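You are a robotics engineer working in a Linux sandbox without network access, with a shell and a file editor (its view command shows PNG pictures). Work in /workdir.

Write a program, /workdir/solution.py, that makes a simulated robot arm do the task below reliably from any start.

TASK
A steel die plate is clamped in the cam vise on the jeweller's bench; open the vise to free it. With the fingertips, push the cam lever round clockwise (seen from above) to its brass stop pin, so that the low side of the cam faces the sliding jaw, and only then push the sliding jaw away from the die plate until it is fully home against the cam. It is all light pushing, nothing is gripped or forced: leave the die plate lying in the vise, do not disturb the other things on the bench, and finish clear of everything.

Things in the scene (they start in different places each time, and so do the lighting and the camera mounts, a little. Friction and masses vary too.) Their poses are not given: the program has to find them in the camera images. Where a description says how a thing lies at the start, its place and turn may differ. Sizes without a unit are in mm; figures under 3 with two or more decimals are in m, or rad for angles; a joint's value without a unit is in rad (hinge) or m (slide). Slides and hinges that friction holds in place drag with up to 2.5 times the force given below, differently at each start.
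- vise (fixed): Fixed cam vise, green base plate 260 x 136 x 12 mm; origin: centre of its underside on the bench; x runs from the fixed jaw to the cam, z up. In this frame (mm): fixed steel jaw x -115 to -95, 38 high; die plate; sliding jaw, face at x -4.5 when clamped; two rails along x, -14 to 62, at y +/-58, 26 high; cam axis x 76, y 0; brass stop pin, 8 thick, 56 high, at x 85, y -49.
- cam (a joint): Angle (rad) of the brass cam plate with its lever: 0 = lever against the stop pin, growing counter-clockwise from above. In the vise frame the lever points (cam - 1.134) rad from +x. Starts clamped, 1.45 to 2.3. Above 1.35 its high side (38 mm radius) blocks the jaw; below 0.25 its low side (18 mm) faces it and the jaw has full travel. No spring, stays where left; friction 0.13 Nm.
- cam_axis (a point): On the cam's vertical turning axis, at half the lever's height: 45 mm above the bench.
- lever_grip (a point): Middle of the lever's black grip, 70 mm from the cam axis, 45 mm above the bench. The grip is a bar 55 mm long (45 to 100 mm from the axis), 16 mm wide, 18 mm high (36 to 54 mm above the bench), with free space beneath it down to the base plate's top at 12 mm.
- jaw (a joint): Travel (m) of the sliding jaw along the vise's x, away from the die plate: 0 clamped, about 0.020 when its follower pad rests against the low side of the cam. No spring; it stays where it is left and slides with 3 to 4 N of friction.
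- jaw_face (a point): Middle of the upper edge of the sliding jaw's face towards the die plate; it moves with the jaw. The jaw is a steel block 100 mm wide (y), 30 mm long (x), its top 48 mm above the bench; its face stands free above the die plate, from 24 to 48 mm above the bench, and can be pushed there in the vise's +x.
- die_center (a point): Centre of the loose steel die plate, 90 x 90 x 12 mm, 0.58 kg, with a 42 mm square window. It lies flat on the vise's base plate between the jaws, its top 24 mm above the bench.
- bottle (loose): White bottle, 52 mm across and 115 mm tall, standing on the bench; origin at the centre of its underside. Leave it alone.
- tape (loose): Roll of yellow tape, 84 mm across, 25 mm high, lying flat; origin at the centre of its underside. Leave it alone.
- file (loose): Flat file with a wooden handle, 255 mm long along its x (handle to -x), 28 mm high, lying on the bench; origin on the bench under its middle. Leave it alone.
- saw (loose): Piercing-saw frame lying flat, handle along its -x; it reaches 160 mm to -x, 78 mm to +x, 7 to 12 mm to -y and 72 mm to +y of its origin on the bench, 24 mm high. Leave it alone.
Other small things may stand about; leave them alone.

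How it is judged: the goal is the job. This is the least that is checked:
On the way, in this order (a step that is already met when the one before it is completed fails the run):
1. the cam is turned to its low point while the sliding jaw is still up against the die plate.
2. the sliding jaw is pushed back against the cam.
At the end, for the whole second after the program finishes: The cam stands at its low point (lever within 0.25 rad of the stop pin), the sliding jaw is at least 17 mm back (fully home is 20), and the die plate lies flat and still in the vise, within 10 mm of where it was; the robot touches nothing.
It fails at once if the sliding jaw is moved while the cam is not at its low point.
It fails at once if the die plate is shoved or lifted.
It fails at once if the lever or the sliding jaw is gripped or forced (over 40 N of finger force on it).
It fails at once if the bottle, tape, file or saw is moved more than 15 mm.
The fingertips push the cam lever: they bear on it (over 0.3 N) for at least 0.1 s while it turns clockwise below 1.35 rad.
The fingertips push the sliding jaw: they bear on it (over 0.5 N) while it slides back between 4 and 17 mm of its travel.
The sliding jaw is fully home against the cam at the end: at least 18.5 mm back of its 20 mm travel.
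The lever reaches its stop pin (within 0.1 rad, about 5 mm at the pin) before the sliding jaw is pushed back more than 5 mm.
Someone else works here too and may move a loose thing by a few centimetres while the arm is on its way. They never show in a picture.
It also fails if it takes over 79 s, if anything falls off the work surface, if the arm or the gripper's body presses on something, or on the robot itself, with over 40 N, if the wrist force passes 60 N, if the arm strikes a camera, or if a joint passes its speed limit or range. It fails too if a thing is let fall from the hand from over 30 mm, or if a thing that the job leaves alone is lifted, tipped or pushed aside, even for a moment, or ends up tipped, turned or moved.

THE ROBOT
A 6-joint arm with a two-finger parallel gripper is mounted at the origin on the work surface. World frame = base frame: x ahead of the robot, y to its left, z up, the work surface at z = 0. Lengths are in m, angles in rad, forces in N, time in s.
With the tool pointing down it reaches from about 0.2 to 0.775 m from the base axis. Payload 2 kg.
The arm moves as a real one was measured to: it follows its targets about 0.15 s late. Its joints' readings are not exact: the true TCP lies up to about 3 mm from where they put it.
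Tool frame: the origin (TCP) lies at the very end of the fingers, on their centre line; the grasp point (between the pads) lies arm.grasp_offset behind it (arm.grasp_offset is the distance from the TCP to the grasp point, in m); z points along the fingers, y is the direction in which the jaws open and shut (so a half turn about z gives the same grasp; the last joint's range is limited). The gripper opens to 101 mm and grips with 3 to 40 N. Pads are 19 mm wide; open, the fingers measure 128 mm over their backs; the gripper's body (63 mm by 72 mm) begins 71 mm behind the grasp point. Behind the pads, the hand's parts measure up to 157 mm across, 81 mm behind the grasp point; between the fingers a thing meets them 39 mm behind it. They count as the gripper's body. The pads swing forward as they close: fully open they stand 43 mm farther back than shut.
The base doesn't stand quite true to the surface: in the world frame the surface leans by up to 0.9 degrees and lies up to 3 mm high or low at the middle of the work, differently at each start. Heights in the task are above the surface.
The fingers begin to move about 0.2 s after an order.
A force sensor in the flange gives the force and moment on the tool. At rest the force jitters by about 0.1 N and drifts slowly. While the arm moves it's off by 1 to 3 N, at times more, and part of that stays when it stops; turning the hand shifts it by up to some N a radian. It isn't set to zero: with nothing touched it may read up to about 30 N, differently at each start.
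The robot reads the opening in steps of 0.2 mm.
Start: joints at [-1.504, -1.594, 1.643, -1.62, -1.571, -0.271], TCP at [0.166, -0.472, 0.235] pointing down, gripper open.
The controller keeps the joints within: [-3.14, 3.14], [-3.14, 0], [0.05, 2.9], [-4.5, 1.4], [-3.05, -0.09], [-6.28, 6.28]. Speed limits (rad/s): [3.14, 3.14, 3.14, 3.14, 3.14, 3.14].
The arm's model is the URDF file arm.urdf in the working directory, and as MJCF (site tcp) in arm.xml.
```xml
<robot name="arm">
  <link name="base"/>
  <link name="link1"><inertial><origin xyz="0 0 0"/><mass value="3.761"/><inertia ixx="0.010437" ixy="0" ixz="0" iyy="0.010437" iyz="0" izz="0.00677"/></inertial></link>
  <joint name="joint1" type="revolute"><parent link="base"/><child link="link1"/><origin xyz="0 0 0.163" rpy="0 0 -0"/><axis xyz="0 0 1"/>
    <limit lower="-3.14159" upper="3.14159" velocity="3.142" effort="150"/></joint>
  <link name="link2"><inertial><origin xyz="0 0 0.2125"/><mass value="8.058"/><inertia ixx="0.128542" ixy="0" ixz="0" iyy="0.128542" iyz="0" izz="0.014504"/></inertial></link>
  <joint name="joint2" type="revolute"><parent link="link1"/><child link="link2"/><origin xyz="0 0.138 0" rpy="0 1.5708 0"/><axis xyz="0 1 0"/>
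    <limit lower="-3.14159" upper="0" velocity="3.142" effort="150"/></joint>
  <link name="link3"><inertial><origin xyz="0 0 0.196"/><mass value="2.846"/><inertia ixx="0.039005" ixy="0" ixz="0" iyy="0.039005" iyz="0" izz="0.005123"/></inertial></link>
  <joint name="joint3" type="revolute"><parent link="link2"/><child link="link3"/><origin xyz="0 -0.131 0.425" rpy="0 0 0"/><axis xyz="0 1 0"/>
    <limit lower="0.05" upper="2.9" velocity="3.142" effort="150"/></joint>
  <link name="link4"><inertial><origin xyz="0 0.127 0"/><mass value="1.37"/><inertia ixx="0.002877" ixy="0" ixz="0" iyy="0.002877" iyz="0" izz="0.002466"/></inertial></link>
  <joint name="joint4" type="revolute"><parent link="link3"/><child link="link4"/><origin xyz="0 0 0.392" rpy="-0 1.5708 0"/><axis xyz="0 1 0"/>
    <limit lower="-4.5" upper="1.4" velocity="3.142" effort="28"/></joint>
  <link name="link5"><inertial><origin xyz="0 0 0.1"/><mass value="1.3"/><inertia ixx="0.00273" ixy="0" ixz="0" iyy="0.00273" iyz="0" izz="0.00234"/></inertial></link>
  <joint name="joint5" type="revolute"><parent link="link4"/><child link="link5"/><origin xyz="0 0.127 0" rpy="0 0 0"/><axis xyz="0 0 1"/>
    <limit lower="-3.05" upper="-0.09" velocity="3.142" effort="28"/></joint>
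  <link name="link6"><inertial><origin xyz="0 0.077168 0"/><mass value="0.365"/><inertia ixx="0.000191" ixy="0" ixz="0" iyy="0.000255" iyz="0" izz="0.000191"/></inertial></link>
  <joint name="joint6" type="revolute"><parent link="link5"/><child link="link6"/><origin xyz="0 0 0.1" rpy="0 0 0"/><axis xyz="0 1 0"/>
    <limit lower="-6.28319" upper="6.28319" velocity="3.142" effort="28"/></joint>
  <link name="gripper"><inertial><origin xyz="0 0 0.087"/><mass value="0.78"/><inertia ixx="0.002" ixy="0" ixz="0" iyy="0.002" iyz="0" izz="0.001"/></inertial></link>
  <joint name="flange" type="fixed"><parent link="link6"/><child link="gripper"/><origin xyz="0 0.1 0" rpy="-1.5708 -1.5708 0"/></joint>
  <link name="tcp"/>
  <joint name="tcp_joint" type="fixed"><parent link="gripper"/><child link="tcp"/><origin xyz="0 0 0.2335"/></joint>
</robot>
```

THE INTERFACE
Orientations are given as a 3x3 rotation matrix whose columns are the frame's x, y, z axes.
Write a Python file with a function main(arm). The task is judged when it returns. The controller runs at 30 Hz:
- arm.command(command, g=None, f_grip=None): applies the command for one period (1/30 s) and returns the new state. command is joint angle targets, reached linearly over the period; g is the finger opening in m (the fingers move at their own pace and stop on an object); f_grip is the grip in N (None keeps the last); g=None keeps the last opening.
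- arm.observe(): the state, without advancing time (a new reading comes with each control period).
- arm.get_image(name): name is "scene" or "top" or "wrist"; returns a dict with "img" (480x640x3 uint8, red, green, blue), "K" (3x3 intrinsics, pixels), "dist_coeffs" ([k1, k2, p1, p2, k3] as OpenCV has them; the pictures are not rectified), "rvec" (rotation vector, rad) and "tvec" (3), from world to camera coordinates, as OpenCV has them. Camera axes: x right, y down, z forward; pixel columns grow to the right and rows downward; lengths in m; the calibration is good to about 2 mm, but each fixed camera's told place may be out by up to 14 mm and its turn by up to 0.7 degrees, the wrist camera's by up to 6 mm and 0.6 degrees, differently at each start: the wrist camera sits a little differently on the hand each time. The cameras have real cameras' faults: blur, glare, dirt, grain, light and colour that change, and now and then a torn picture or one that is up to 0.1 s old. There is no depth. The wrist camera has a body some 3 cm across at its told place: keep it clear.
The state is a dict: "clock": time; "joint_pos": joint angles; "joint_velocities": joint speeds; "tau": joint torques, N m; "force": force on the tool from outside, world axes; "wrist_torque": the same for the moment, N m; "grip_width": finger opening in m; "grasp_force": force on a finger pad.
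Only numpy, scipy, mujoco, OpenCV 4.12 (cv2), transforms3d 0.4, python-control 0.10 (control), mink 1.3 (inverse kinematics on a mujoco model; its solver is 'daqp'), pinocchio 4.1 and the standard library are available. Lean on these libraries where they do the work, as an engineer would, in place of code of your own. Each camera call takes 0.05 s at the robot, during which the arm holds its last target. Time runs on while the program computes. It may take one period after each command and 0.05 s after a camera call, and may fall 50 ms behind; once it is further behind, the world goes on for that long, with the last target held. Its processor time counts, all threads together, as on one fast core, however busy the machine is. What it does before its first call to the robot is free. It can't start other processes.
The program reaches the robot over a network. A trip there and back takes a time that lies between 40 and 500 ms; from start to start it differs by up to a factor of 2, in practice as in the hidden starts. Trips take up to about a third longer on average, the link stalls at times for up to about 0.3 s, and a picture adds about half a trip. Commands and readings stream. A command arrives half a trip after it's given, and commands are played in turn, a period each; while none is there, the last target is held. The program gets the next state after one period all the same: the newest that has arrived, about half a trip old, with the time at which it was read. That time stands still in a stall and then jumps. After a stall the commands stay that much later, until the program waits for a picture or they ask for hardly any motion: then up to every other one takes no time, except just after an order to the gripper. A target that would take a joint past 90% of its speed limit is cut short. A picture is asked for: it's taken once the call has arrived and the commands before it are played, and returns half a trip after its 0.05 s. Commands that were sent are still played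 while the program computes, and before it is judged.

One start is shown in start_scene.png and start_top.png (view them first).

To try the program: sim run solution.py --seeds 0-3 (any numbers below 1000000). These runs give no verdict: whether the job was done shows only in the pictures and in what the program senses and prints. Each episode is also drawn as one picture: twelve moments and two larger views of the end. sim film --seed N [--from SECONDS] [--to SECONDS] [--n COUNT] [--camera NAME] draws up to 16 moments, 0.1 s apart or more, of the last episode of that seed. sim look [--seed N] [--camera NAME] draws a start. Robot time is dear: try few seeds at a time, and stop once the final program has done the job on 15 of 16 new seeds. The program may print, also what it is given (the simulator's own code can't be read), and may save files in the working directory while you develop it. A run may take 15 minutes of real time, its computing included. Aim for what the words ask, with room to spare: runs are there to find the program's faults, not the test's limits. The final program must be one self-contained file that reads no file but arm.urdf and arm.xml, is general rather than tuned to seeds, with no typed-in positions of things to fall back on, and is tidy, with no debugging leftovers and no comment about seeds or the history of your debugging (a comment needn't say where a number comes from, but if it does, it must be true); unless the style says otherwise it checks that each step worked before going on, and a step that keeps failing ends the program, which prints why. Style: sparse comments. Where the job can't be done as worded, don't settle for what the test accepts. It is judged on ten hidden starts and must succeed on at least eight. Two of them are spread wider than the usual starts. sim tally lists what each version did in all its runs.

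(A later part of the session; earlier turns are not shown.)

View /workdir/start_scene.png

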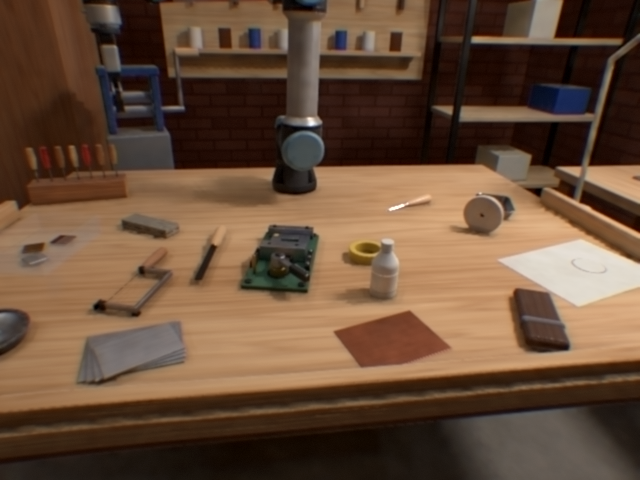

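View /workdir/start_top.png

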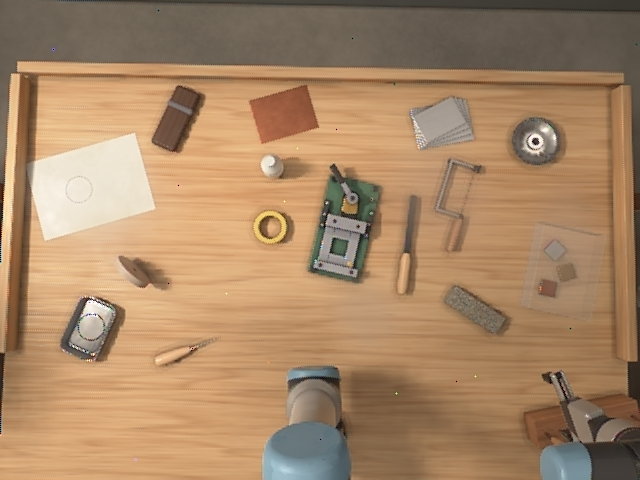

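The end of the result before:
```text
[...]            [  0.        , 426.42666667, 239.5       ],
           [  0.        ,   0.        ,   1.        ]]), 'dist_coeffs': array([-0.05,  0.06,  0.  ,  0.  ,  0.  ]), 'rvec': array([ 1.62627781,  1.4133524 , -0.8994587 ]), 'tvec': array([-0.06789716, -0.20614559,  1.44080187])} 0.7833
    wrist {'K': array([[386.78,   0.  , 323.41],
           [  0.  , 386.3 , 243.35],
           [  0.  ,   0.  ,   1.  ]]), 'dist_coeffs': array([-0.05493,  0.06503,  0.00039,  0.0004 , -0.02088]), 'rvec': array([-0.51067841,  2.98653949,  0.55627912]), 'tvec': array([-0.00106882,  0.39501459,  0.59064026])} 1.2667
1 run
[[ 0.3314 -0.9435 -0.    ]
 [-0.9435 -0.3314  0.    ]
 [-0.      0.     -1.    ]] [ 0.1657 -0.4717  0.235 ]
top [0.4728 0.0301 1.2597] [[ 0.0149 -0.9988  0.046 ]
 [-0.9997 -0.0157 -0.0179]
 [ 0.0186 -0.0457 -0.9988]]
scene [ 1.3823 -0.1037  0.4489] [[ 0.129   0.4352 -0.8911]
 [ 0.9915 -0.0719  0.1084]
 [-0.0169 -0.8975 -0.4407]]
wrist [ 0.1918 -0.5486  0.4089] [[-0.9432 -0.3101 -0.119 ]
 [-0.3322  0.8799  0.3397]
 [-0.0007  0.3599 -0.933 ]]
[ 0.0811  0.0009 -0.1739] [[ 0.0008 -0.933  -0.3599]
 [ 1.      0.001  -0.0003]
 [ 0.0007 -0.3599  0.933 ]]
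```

```bash
cd /workdir; cat > base.py <<'E'
import cv2
import mink
import mujoco
import numpy as np
from scipy.spatial.transform import Rotation

DT = 1 / 30

def rot_z(a):
    return Rotation.from_euler("z", a).as_matrix()

def down(yaw):
    return rot_z(yaw) @ np.diag([1.0, -1.0, -1.0])

class Robot:
    def __init__(self, arm):
        self.arm = arm
        self.model = mujoco.MjModel.from_xml_path("arm.xml")
        self.config = mink.Configuration(self.model)
        self.task = mink.FrameTask("tcp", "site", 1.0, 1.0)
        self.state = arm.observe()
        self.q = np.array(self.state["joint_pos"])
        self.pos, R = self.fk(self.q)
        self.yaw = np.arctan2(R[1, 0], R[0, 0])
    def fk(self, q):
        self.config.update(q)
        T = self.config.get_transform_frame_to_world("tcp", "site")
        return T.translation().copy(), T.rotation().as_matrix()
    def ik(self, pos, yaw):
        self.config.update(self.q)
        self.task.set_target(mink.SE3.from_rotation_and_translation(mink.SO3.from_matrix(down(yaw)), pos))
        for _ in range(10):
            self.config.integrate_inplace(mink.solve_ik(self.config, [self.task], 1.0, "daqp", 1e-8), 1.0)
            if np.linalg.norm(self.task.compute_error(self.config)) < 2e-5:
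                return self.config.q.copy()
        raise RuntimeError("ik")
    def step(self, pos, yaw, g=None):
        self.q = self.ik(pos, yaw); self.pos, self.yaw = np.array(pos), yaw
        self.state = self.arm.command(self.q, g)
    def hold(self, t, g=None):
        for _ in range(round(t / DT)):
            self.state = self.arm.command(self.q, g)
    def move(self, pos, yaw, v=0.3, w=1.2):
        p0, y0 = self.pos, self.yaw
        T = max(0.5, 1.5*np.linalg.norm(pos - p0) / v, 1.5*abs(yaw - y0) / w)
        n = int(T / DT)
        for i in range(1, n + 1):
            s = 0.5 - 0.5 * np.cos(np.pi * i / n)
            self.step(p0 + s * (pos - p0), y0 + s * (yaw - y0))

def coarse(shot):
    res=0.003
    xs=np.arange(0.15,0.95,res); ys=np.arange(-0.55,0.55,res)
    X,Y=np.meshgrid(xs,ys)
    P=np.stack([X,Y,np.full_like(X,0.012)],-1).reshape(-1,3)
    R=cv2.Rodrigues(shot['rvec'])[0]; c=P@R.T+shot['tvec']; uv=(c/c[:,2:])@shot['K'].T
    uv=uv[:,:2].reshape(*X.shape,2).astype(np.float32)
    im=cv2.remap(cv2.GaussianBlur(shot['img'],(0,0),1),uv,None,cv2.INTER_LINEAR).astype(float)
    g=(im[...,1]-im[...,0])/(im.sum(-1)+30)
    g=((g>0.03)&(im[...,1]>im[...,2])).astype(np.uint8)
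    n,l,st,_=cv2.connectedComponentsWithStats(cv2.dilate(g,np.ones((9,9))))
    k=1+np.argmax([g[l==i].sum() for i in range(1,n)])
    pts=np.stack([X,Y],-1)[(l==k)&(g>0)].astype(np.float32)
    c,(w,h),a=cv2.minAreaRect(pts); a=np.radians(a)+(np.pi/2 if h>w else 0)
    if (pts.mean(0)-c)@[np.cos(a),np.sin(a)]<0: a+=np.pi
    return np.array(c),(a+np.pi)%(2*np.pi)-np.pi,(w,h)
E
cat base.py > probe1.py; cat >> probe1.py <<'E'
import pickle
def main(arm):
    r=Robot(arm); top=arm.get_image('top'); c,a,wh=coarse(top); print(c,a,wh)
    out={'top':top,'c':c,'a':a,'views':[]}
    r.hold(0.1,0.0)
    r.move(r.pos+[0,0,0.03],r.yaw)
    for (x,y,z,dy) in [(0.0,0,0.21,0),(0.02,0.0,0.17,-1.57),(0.02,0,0.17,0),(0.02,0,0.17,1.57),(0.04,0,0.17,3.0)]:
        r.move(np.r_[c,z]+rot_z(a)@[x,y,0],a+dy,0.4,1.6); r.hold(0.5)
        s=arm.get_image('wrist'); r.hold(0.1); s['q']=r.state['joint_pos']; s['qc']=r.q; out['views'].append(s)
        print(r.state['clock'],r.fk(s['q'])[0]-r.pos,r.state['force'],r.state['grip_width'])
    pickle.dump(out,open('d/v_%d.pkl'%int(c[0]*1e4),'wb'))
E
sim run probe1.py --seeds 1-3; ls d
```

```text
seed 1: ran (15.92 s)
  peaks (forces smoothed over 0.04 s; joint_speed as a share of its limit): {'wrist_N': 0.86, 'joint_speed': 0.52}
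  printed:
    [0.48373282 0.05902635] -0.9944210220842251 (0.10187087208032608, 0.12576651573181152)
    4.2917 [-4.63514912e-06  2.55697633e-06 -5.21707569e-06] [ 1.3879604  -3.67258754 -2.66773264] -0.0
    6.8667 [1.37561509e-06 5.99706009e-08 2.56389404e-06] [-6.12703528 -4.4301294  -2.16497521] -0.0
    9.3917 [-3.29567822e-06 -6.12392635e-06 -3.22958390e-06] [ 1.4868395  -3.63398128 -1.90673736] -0.0
    11.9417 [-1.53843935e-06 -6.45692798e-07 -4.37218288e-06] [ 0.91926844  3.33827661 -1.96325016] -0.0
    14.3417 [-2.76931351e-07 -6.01874387e-07 -4.71283236e-07] [-6.16939742  4.03094317 -2.39587282] -0.0
seed 2: ran (15.09 s)
  peaks (forces smoothed over 0.04 s; joint_speed as a share of its limit): {'wrist_N': 0.78, 'joint_speed': 0.52}
  printed:
    [ 0.54825002 -0.13524997] -0.7853980302393939 (0.13152188062667847, 0.25243714451789856)
    3.7667 [-2.00473622e-06  2.07431260e-06 -8.20803208e-06] [-0.10375606 -1.40139064 -6.96321806] -0.0
    6.2667 [1.39293610e-06 7.75900182e-06 5.92738808e-06] [-1.72912867 -2.98178392 -6.58665589] -0.0
    8.7417 [-1.13487755e-06  1.92095526e-07 -5.48111319e-06] [-0.04002961 -0.86818556 -7.15675723] -0.0
    11.1917 [ 2.67996307e-06  6.50634774e-06 -8.67689499e-07] [-1.55487634  0.74582875 -6.98096767] -0.0
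    13.5167 [ 2.53929240e-06  2.08484380e-06 -1.98976294e-06] [-3.88323632 -0.67127551 -7.32748152] -0.0
seed 3: ran (15.81 s)
  peaks (forces smoothed over 0.04 s; joint_speed as a share of its limit): {'wrist_N': 1.02, 'joint_speed': 0.53}
  printed:
    [ 0.60300004 -0.17500001] -1.5707963267948966 (0.12600000202655792, 0.09600001573562622)
    4.0 [-3.63040107e-06 -3.49028062e-06 -2.43044129e-06] [ 2.29186871 -0.48486155  0.1315854 ] -0.0
    6.55 [ 3.99036086e-06 -1.45815745e-06  7.35635936e-06] [ 2.03242631 -2.28417338 -0.06452426] -0.0
    9.1417 [-9.12330480e-07  3.19019973e-08 -5.91896840e-06] [ 2.45970657 -0.32195462 -0.19305091] -0.0
    11.7583 [ 2.61034500e-06  2.25433989e-06 -1.27670616e-06] [0.50510363 0.25441506 0.0224076 ] -0.0
    14.2 [ 8.73830489e-07  2.21811445e-06 -1.12234702e-06] [-0.16948262 -1.07890291 -0.30387309] -0.0
seed 1 drawn, picture: /workdir/pics/film_4_1.png
seed 2 drawn, picture: /workdir/pics/film_4_2.png
seed 3 drawn, picture: /workdir/pics/film_4_3.png
3 run
p0.pkl
v_4837.pkl
v_5482.pkl
v_6030.pkl
```

```bash
cd /workdir; python3 -c "
import pickle,cv2,numpy as np,glob
rows=[]
for f in sorted(glob.glob('d/v_*')):
  o=pickle.load(open(f,'rb')); rows.append(np.vstack([v['img'] for v in o['views']]))
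cv2.imwrite('m.png',np.hstack(rows)[...,::-1])"
```

View /workdir/m.png

View /workdir/pics/film_4_2.png

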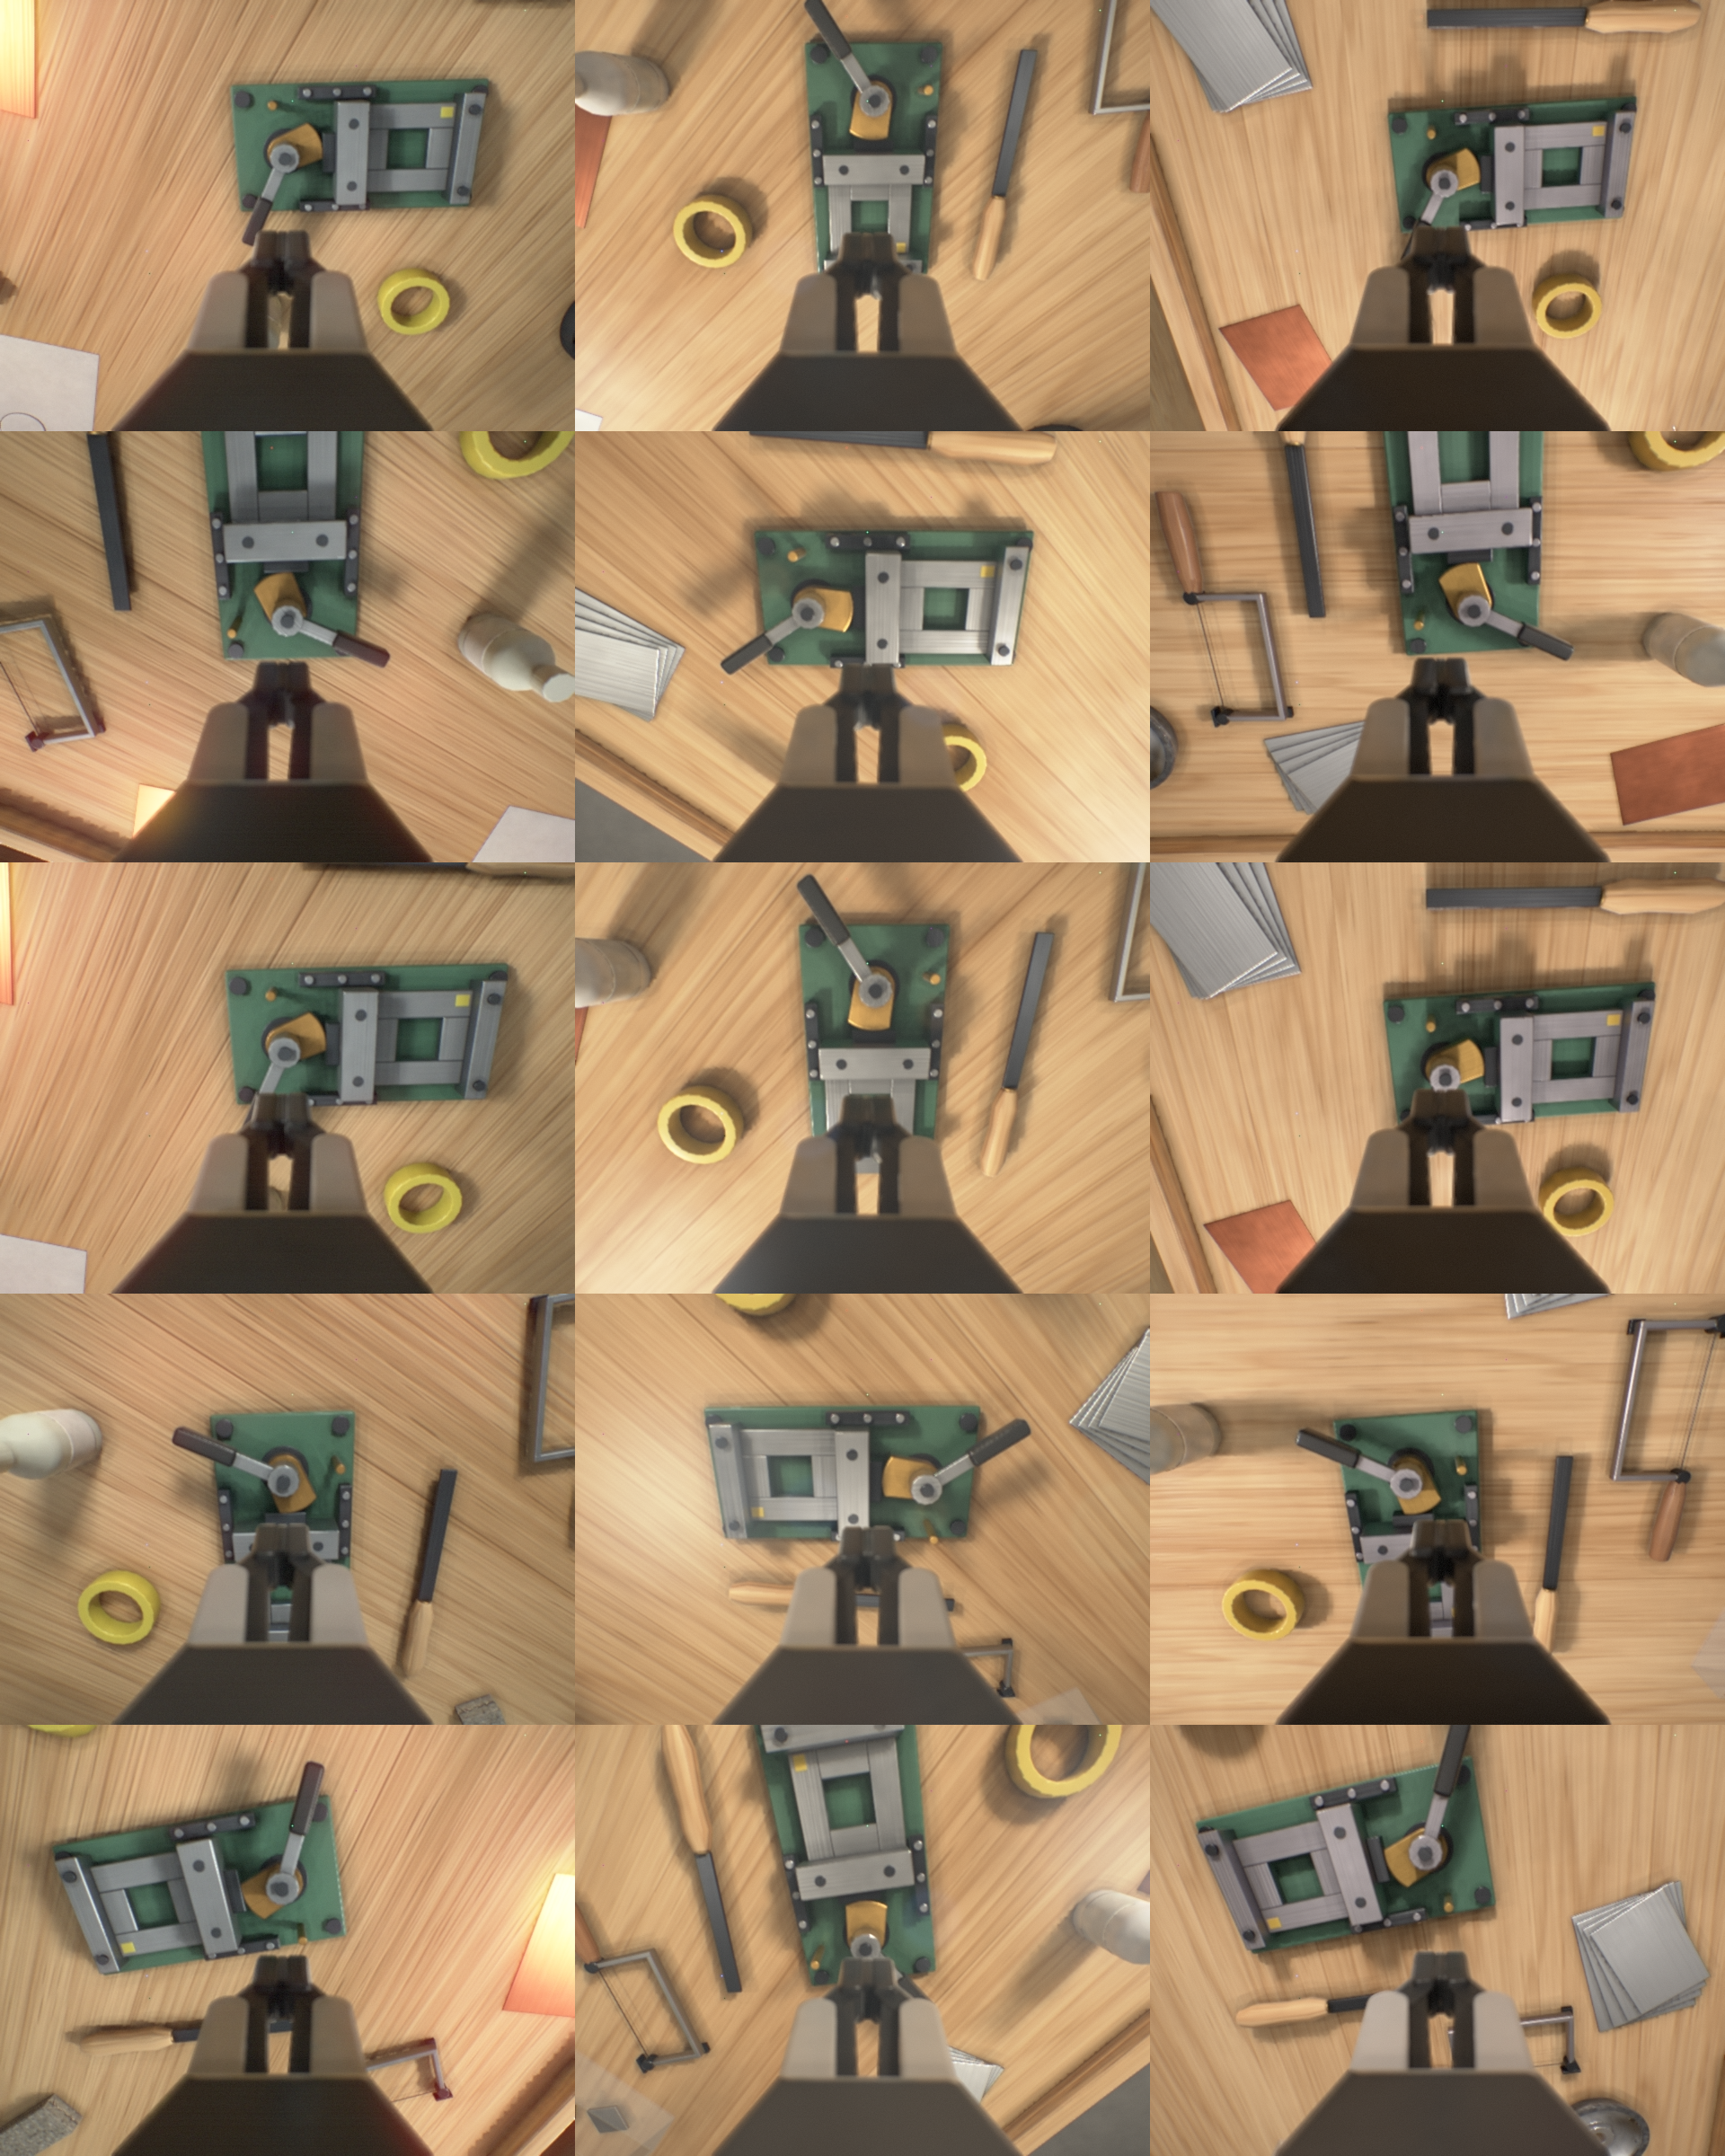

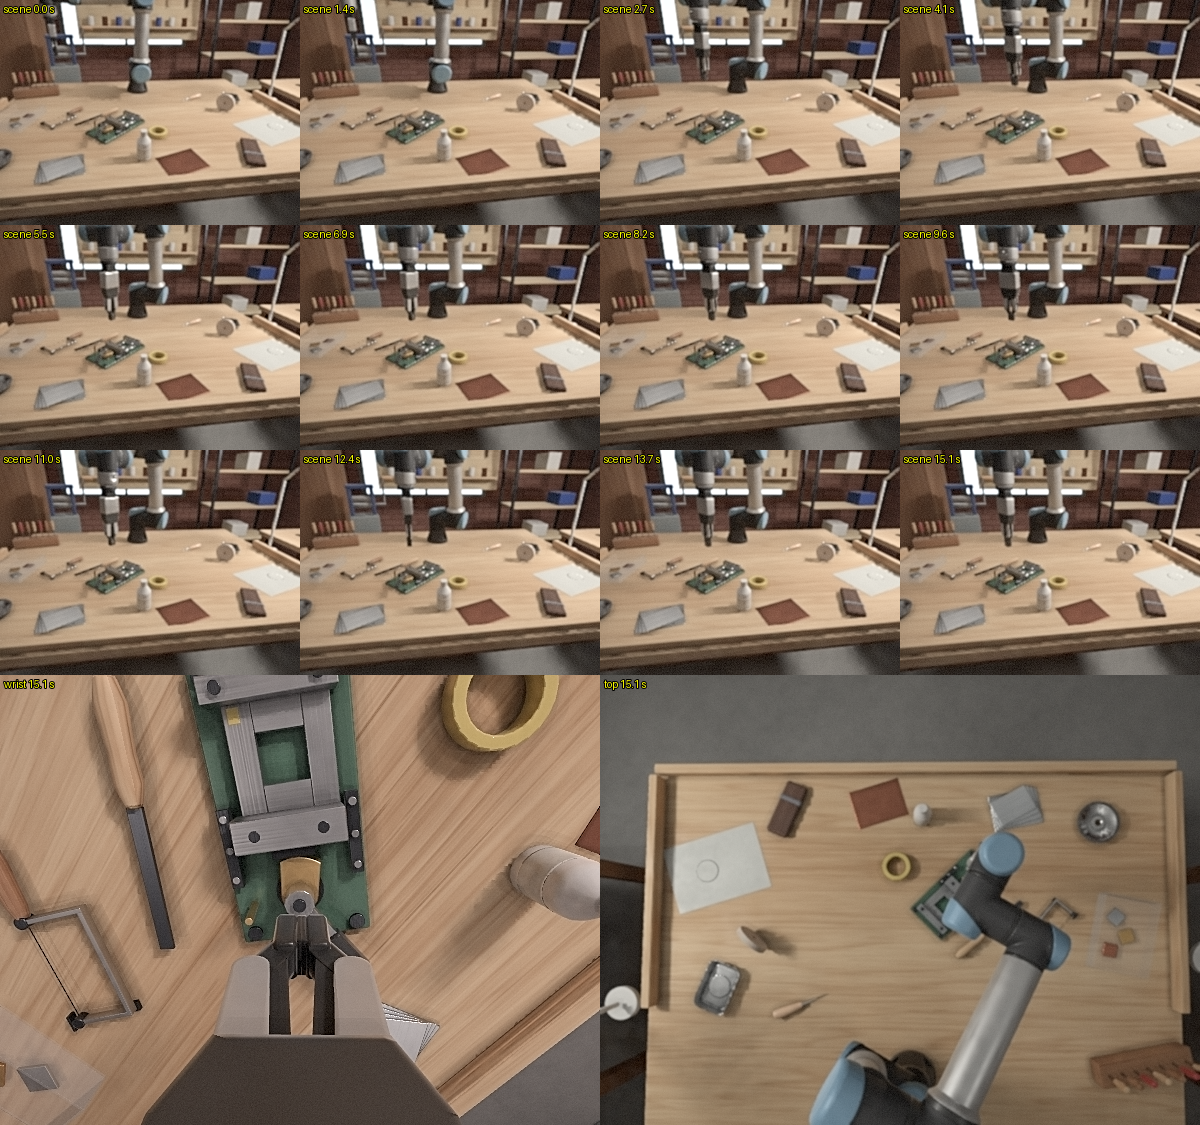

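```bash
cd /workdir; python3 -c "
import pickle,cv2,numpy as np,glob
o=pickle.load(open('d/v_5482.pkl','rb'));a=o['views'][3]['img'][90:310,120:540]
o=pickle.load(open('d/v_4837.pkl','rb'));b=o['views'][4]['img'][30:300,30:450]
cv2.imwrite('m.png',cv2.resize(np.vstack([a,b]),None,fx=3.5,fy=3.5,interpolation=cv2.INTER_CUBIC)[...,::-1])"
```

View /workdir/m.png

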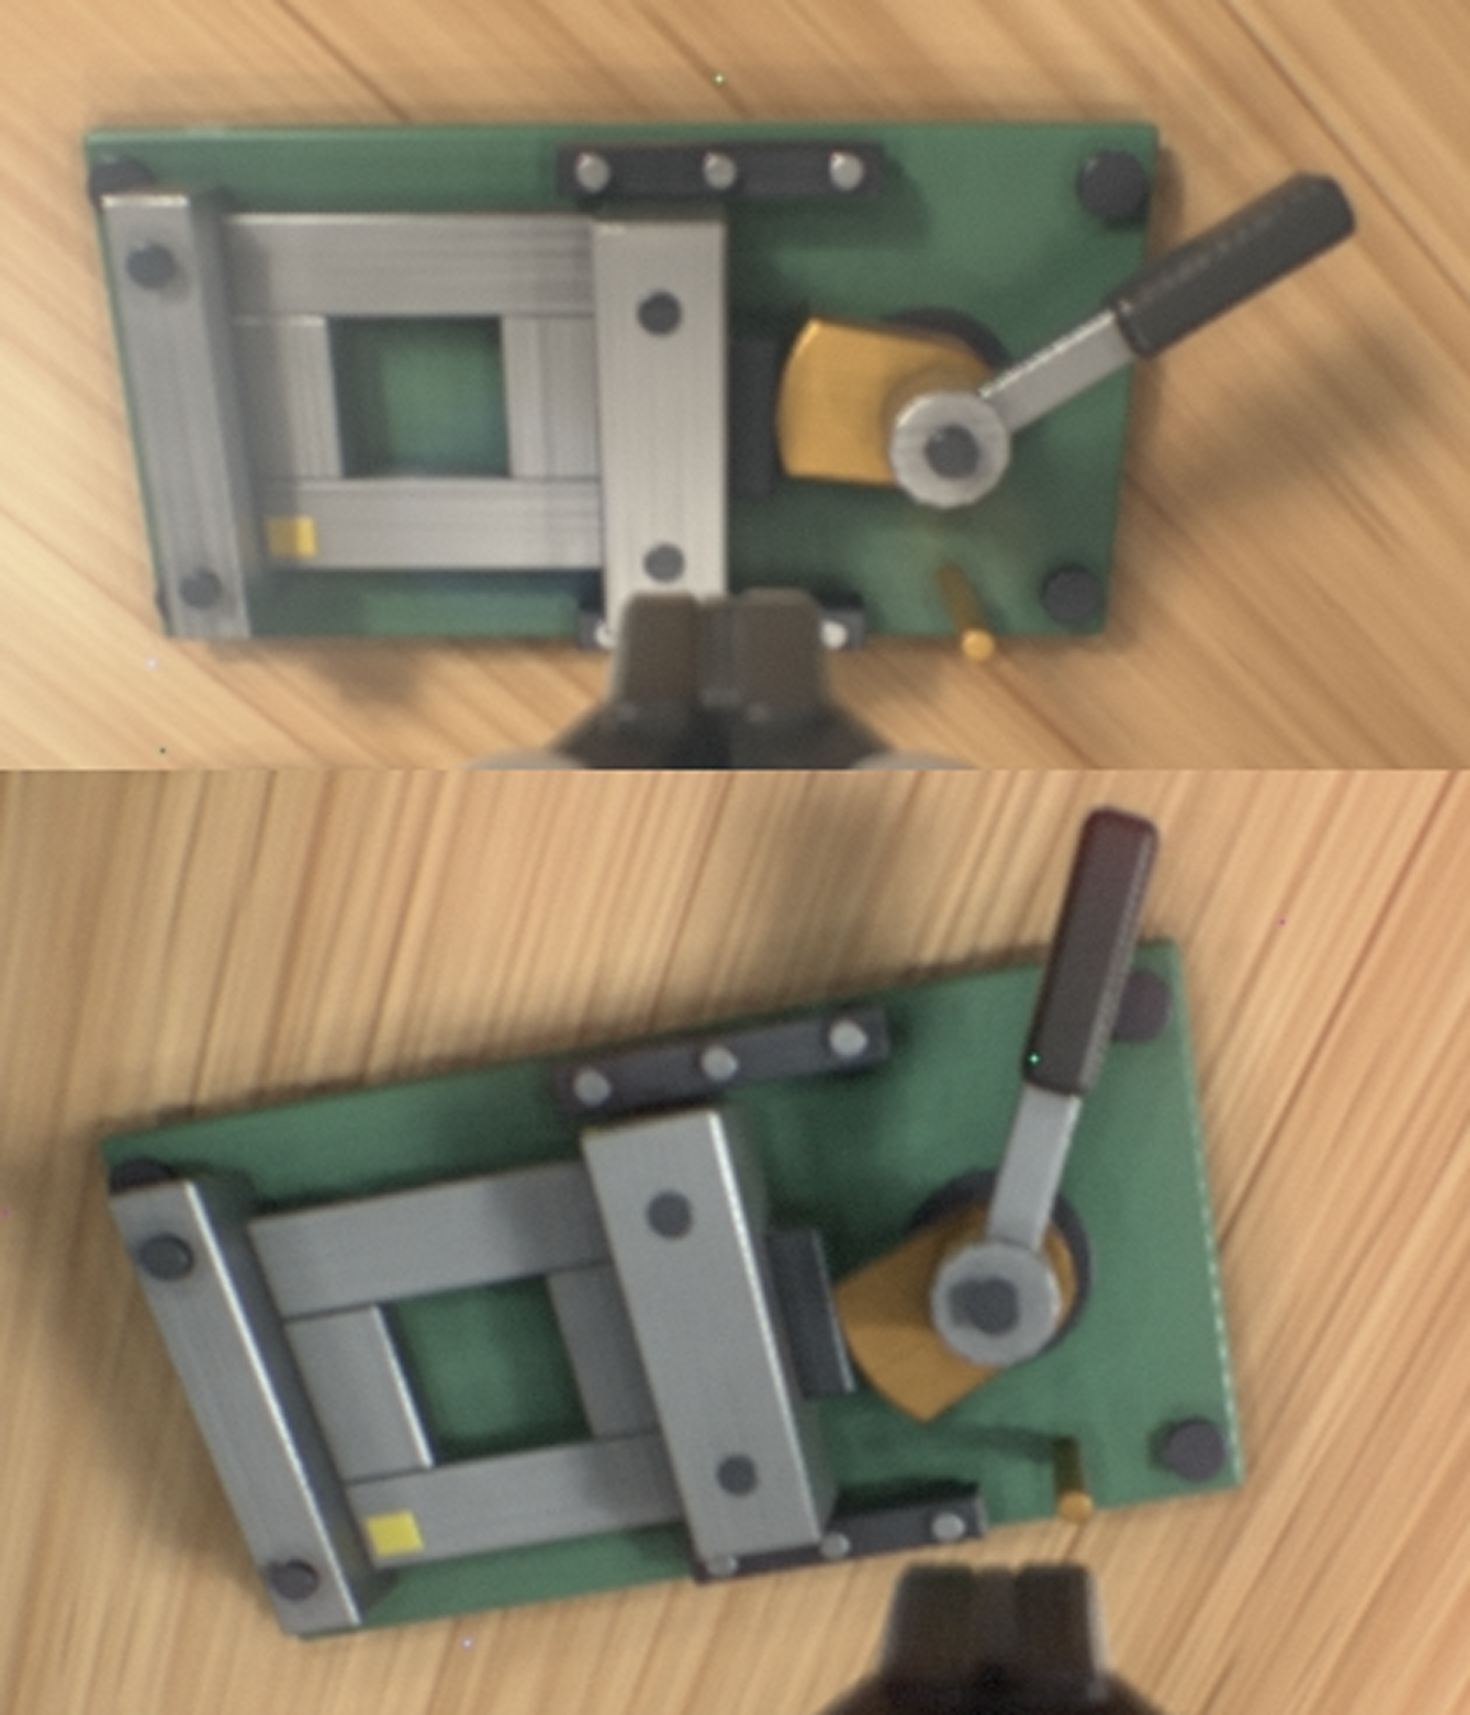

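```bash
cd /workdir; cat > vis.py <<'E'
import cv2, numpy as np
from scipy.optimize import least_squares
from scipy.spatial.transform import Rotation
MM=1e-3
def pose(pos=(0,0,0), rotvec=(0,0,0)):
    T=np.eye(4); T[:3,:3]=Rotation.from_rotvec(np.ravel(rotvec)).as_matrix(); T[:3,3]=np.ravel(pos); return T
def apply(T,p): return np.asarray(p)@T[:3,:3].T+T[:3,3]
class View:
    def __init__(s,shot,hand=False):
        s.K=np.array(shot['K'])
        s.img=cv2.undistort(cv2.medianBlur(shot['img'],3),s.K,np.array(shot['dist_coeffs'])).astype(np.float32)
        s.told=pose(shot['tvec'],shot['rvec'])
        s.rows=248 if hand else 480
    def project(s,T,p):
        c=apply(T,p)@s.K.T; return c[...,:2]/c[...,2:]
    def plan(s,img,T,centre,half,step):
        G=np.array([[step,0,centre[0]-half*step],[0,step,centre[1]-half*step],[0,0,centre[2]],[0,0,1]])
        return cv2.warpPerspective(img[:s.rows],s.K@T[:3]@G,(2*half+1,)*2,flags=cv2.INTER_LINEAR|cv2.WARP_INVERSE_MAP,borderValue=float('nan'))
def template(yaw,step):
    half=int(0.16/step); 
    g=(np.arange(-half,half+1))*step/MM; X,Y=np.meshgrid(g,g)
    x=X*np.cos(yaw)+Y*np.sin(yaw); y=-X*np.sin(yaw)+Y*np.cos(yaw)
    t=np.full(x.shape,-1,np.float32)
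    for x0,x1,y0,y1,v in [(-130,130,-68,68,1),(-115,-95,-55,55,0),(-95,-4,-45,45,0),(-71,-29,-21,21,1),(-4,26,-50,50,0),(-14,62,52,64,0),(-14,62,-64,-52,0),(26,92,-18,18,-0.5)]:
        t[(x>x0)&(x<x1)&(y>y0)&(y<y1)]=v
    return cv2.GaussianBlur(t,(0,0),0.8)
def match_plate(view,T,reach,yaws,step):
    r,g,_=cv2.split(cv2.GaussianBlur(view.img,(0,0),0.8))
    green=np.clip((g-r)/(g+r+20),-0.12,0.12)
    n=int(reach/step); half=n+int(0.16/step)
    plan=np.nan_to_num(view.plan(green,T,(0,0,0.012),half,step),nan=-0.08)
    best=(-1,)
    for a in yaws:
        _,sc,_,(i,j)=cv2.minMaxLoc(cv2.matchTemplate(plan,template(a,step),cv2.TM_CCOEFF_NORMED))
        best=max(best,(sc,(i-n)*step,(j-n)*step,a))
    sc,x,y,a=best
    return pose((x,y,0),(0,0,a)),sc
def find_disc(view,T,p,radius,sign,reach):
    step=0.5*MM; k=int((radius+3*MM)/step); n=int(reach/step)
    plan=view.plan(view.img[...,1],T,p,k+n,step)
    if np.isnan(plan).any(): return None,0
    d=np.hypot(*np.mgrid[-k:k+1,-k:k+1])*step
    disc=(sign*np.tanh((radius-d)/MM)).astype(np.float32)
    sc=cv2.matchTemplate(plan,disc,cv2.TM_CCOEFF_NORMED)
    _,top,_,(i,j)=cv2.minMaxLoc(sc)
    if not(0<i<2*n and 0<j<2*n): return None,0
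    sub=lambda a,b,c:0.5*(a-c)/(a-2*b+c-1e-9)
    return view.project(T,p+step*np.array([i-n+sub(*sc[j,i-1:i+2]),j-n+sub(*sc[j-1:j+2,i]),0])),top
E
cat > cal.py <<'E'
from vis import *
import pickle,glob,time
np.set_printoptions(precision=2,suppress=True,linewidth=150)
L=np.array([(10.5,27,48,4.5,-1),(10.5,-27,48,4.5,-1),(-105,38,40,5,-1),(-105,-38,40,5,-1),(76,0,62,5.5,-1)]+[(x,y,28,3.5,1) for y in (58,-58) for x in (-6,24,54)]+[(118,54,16,8,-1),(118,-54,16,8,-1)],float)
P=L[:,:3]*MM
D=[];ims=[]
for f in sorted(glob.glob('d/v_*')):
    o=pickle.load(open(f,'rb')); top=View(o['top']); t=time.time()
    C=pose((0.5,0,0)); M,sc=match_plate(top,top.told@C,0.4,np.arange(-np.pi,np.pi,0.08),0.005); V=C@M
    print(f,V[:2,3]*1e3,np.arctan2(V[1,0],V[0,0]),sc,time.time()-t)
    vs=[]
    for s in o['views']:
        v=View(s,True); t=time.time(); M,sc=match_plate(v,v.told@V,0.045,np.arange(-0.15,0.16,0.025),0.002); v.T=v.told@V@M
        print('  ',M[:2,3]*1e3,M[1,0],sc,time.time()-t); vs.append(v)
    D.append((V,vs))
def unpack(x):
    return x[:len(P)*3].reshape(-1,3),x[len(P)*3:].reshape(-1,12)
P0=P.copy()
x=np.r_[P.ravel(),np.zeros(12*len(D))]
W=np.full(P.shape,1/0.01); W[4,:2]=W[:2,0]=W[:2,2]=1/0.0003; W[5:11,1]=1/0.0005; 
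for it,reach in enumerate((0.009,0.005,0.004)):
    obs=[]
    for d,(V,vs) in enumerate(D):
        for v in vs:
            for k in range(len(P)):
                uv,sc=find_disc(v,v.T,P[k],L[k,3]*MM,L[k,4],reach)
                if sc>0.55: obs.append((d,v,k,uv,sc))
    def Ts(e,V,v): return pose(e[6:9],e[9:])@v.told@V@pose(e[:3],e[3:6])
    def res(x):
        Pk,E=unpack(x); T={id(v):Ts(E[d],V,v) for d,(V,vs) in enumerate(D) for v in vs}
        return np.r_[np.concatenate([(v.project(T[id(v)],Pk[k])-uv)/0.5 for d,v,k,uv,sc in obs]),((Pk-P0)*W).ravel(),(E/np.array([.05,.05,.005,.01,.01,.1,.004,.004,.004,.007,.007,.007])).ravel()]
    r=least_squares(res,x,loss='soft_l1',x_scale=0.001); x=r.x; P,E=unpack(x)
    for d,(V,vs) in enumerate(D):
        for v in vs: v.T=Ts(E[d],V,v)
    e=np.linalg.norm(r.fun[:2*len(obs)].reshape(-1,2),axis=1)*.5
    print(len(obs),np.median(e),np.percentile(e,90))
for k in range(len(P)):
    m=[i for i,o in enumerate(obs) if o[2]==k]; print(P[k]*1e3,len(m),np.median(e[m]).round(2),np.median([obs[i][4] for i in m]).round(2))
print(E*1e3)
for (V,vs),i in zip(D,(4,3,0)):
    v=vs[i]; im=cv2.resize(v.img[:300].astype(np.uint8),None,fx=2.5,fy=2.5,interpolation=cv2.INTER_CUBIC)
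    pr=lambda p:np.int32((v.project(v.T,np.array(p)*MM)+.5)*2.5)
    for x0,x1,y0,y1,z in [(-130,130,-68,68,12),(-4.5,25.5,-50,50,48),(-95,-5,-45,45,24),(-71,-29,-21,21,24),(-115,-95,-55,55,38)]:
        cv2.polylines(im,[pr([(x0,y0,z),(x1,y0,z),(x1,y1,z),(x0,y1,z)])],True,(255,0,0))
    for p in list(P*1e3)+[(85,-49,56)]: cv2.circle(im,tuple(map(int,pr(p))),2,(0,255,255),-1)
    ims.append(im)
cv2.imwrite('m.png',np.vstack(ims)[...,::-1])
E
python3 cal.py
```

View /workdir/m.png

```text
d/v_4837.pkl [420.  15.] 0.5384073464102103 0.9185201525688171 0.05841326713562012
   [  6. -16.] 0.04997916927067829 0.9249475002288818 0.027159452438354492
   [  2. -22.] 0.04997916927067829 0.7755627632141113 0.028071880340576172
   [  6. -18.] 0.04997916927067829 0.8296494483947754 0.028057336807250977
   [  2. -16.] 0.0749297072727423 0.6298608183860779 0.027620792388916016
   [ -4. -20.] 0.0749297072727423 0.8403217196464539 0.028883934020996094
d/v_5482.pkl [ 550. -135.] -0.821592653589791 0.9290918707847595 0.054438114166259766
   [ -8. -10.] 0.04997916927067829 0.7711202502250671 0.027688026428222656
   [-8. -4.] 0.04997916927067829 0.8149889707565308 0.028196334838867188
   [-6. -8.] -2.7755575615628914e-17 0.6744819283485413 0.02758193016052246
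   [ -2. -10.] 0.04997916927067829 0.7830513715744019 0.028095483779907227
   [-6. -6.] 0.04997916927067829 0.7276057004928589 0.02721381187438965
d/v_6030.pkl [ 525. -180.] 0.058407346410209726 0.8845770955085754 0.05227541923522949
   [0. 8.] -2.7755575615628914e-17 0.861441969871521 0.02625584602355957
   [0. 8.] -2.7755575615628914e-17 0.7791445851325989 0.02652263641357422
   [0. 8.] -2.7755575615628914e-17 0.6980026960372925 0.026342391967773438
   [ 2. 10.] -2.7755575615628914e-17 0.627964973449707 0.02688121795654297
   [-2. 10.] -2.7755575615628914e-17 0.8735333681106567 0.026858806610107422
118 0.5069365955726594 1.9213120222565938
119 0.5327045527735874 1.892662762413888
119 0.5174317115633775 1.6437200060893684
[10.54 29.62 48.03] 10 0.18 0.99
[ 10.75 -30.08  47.98] 12 0.24 0.99
[-104.19   38.88   39.98] 5 0.44 0.86
[-103.95  -40.77   39.86] 5 0.35 0.87
[75.62 -0.16 54.68] 13 0.94 0.87
[-5.21 58.24 28.03] 7 0.43 0.79
[23.8  58.22 27.88] 7 0.32 0.78
[52.57 58.21 27.18] 11 0.48 0.87
[ -4.92 -58.2   27.96] 10 0.92 0.88
[ 25.   -58.22  28.31] 9 0.6 0.85
[ 53.09 -57.81  27.47] 13 0.55 0.96
[118.22  51.51  19.57] 7 1.95 0.78
[117.18 -53.19  12.52] 10 1.89 0.83
[[  2.41 -17.52   2.42   0.49  11.4   59.4   -3.41   0.84  -1.24  -5.31  -1.77  -4.29]
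 [ -4.71  -7.57  -0.08   4.81   0.02  34.38   1.57   1.31   0.53  -6.1    2.33  -0.88]
 [ -0.43   9.6    0.85   1.42 -19.69  -0.44   0.68  -1.05  -0.99  -1.02  -1.78  -7.48]]
```

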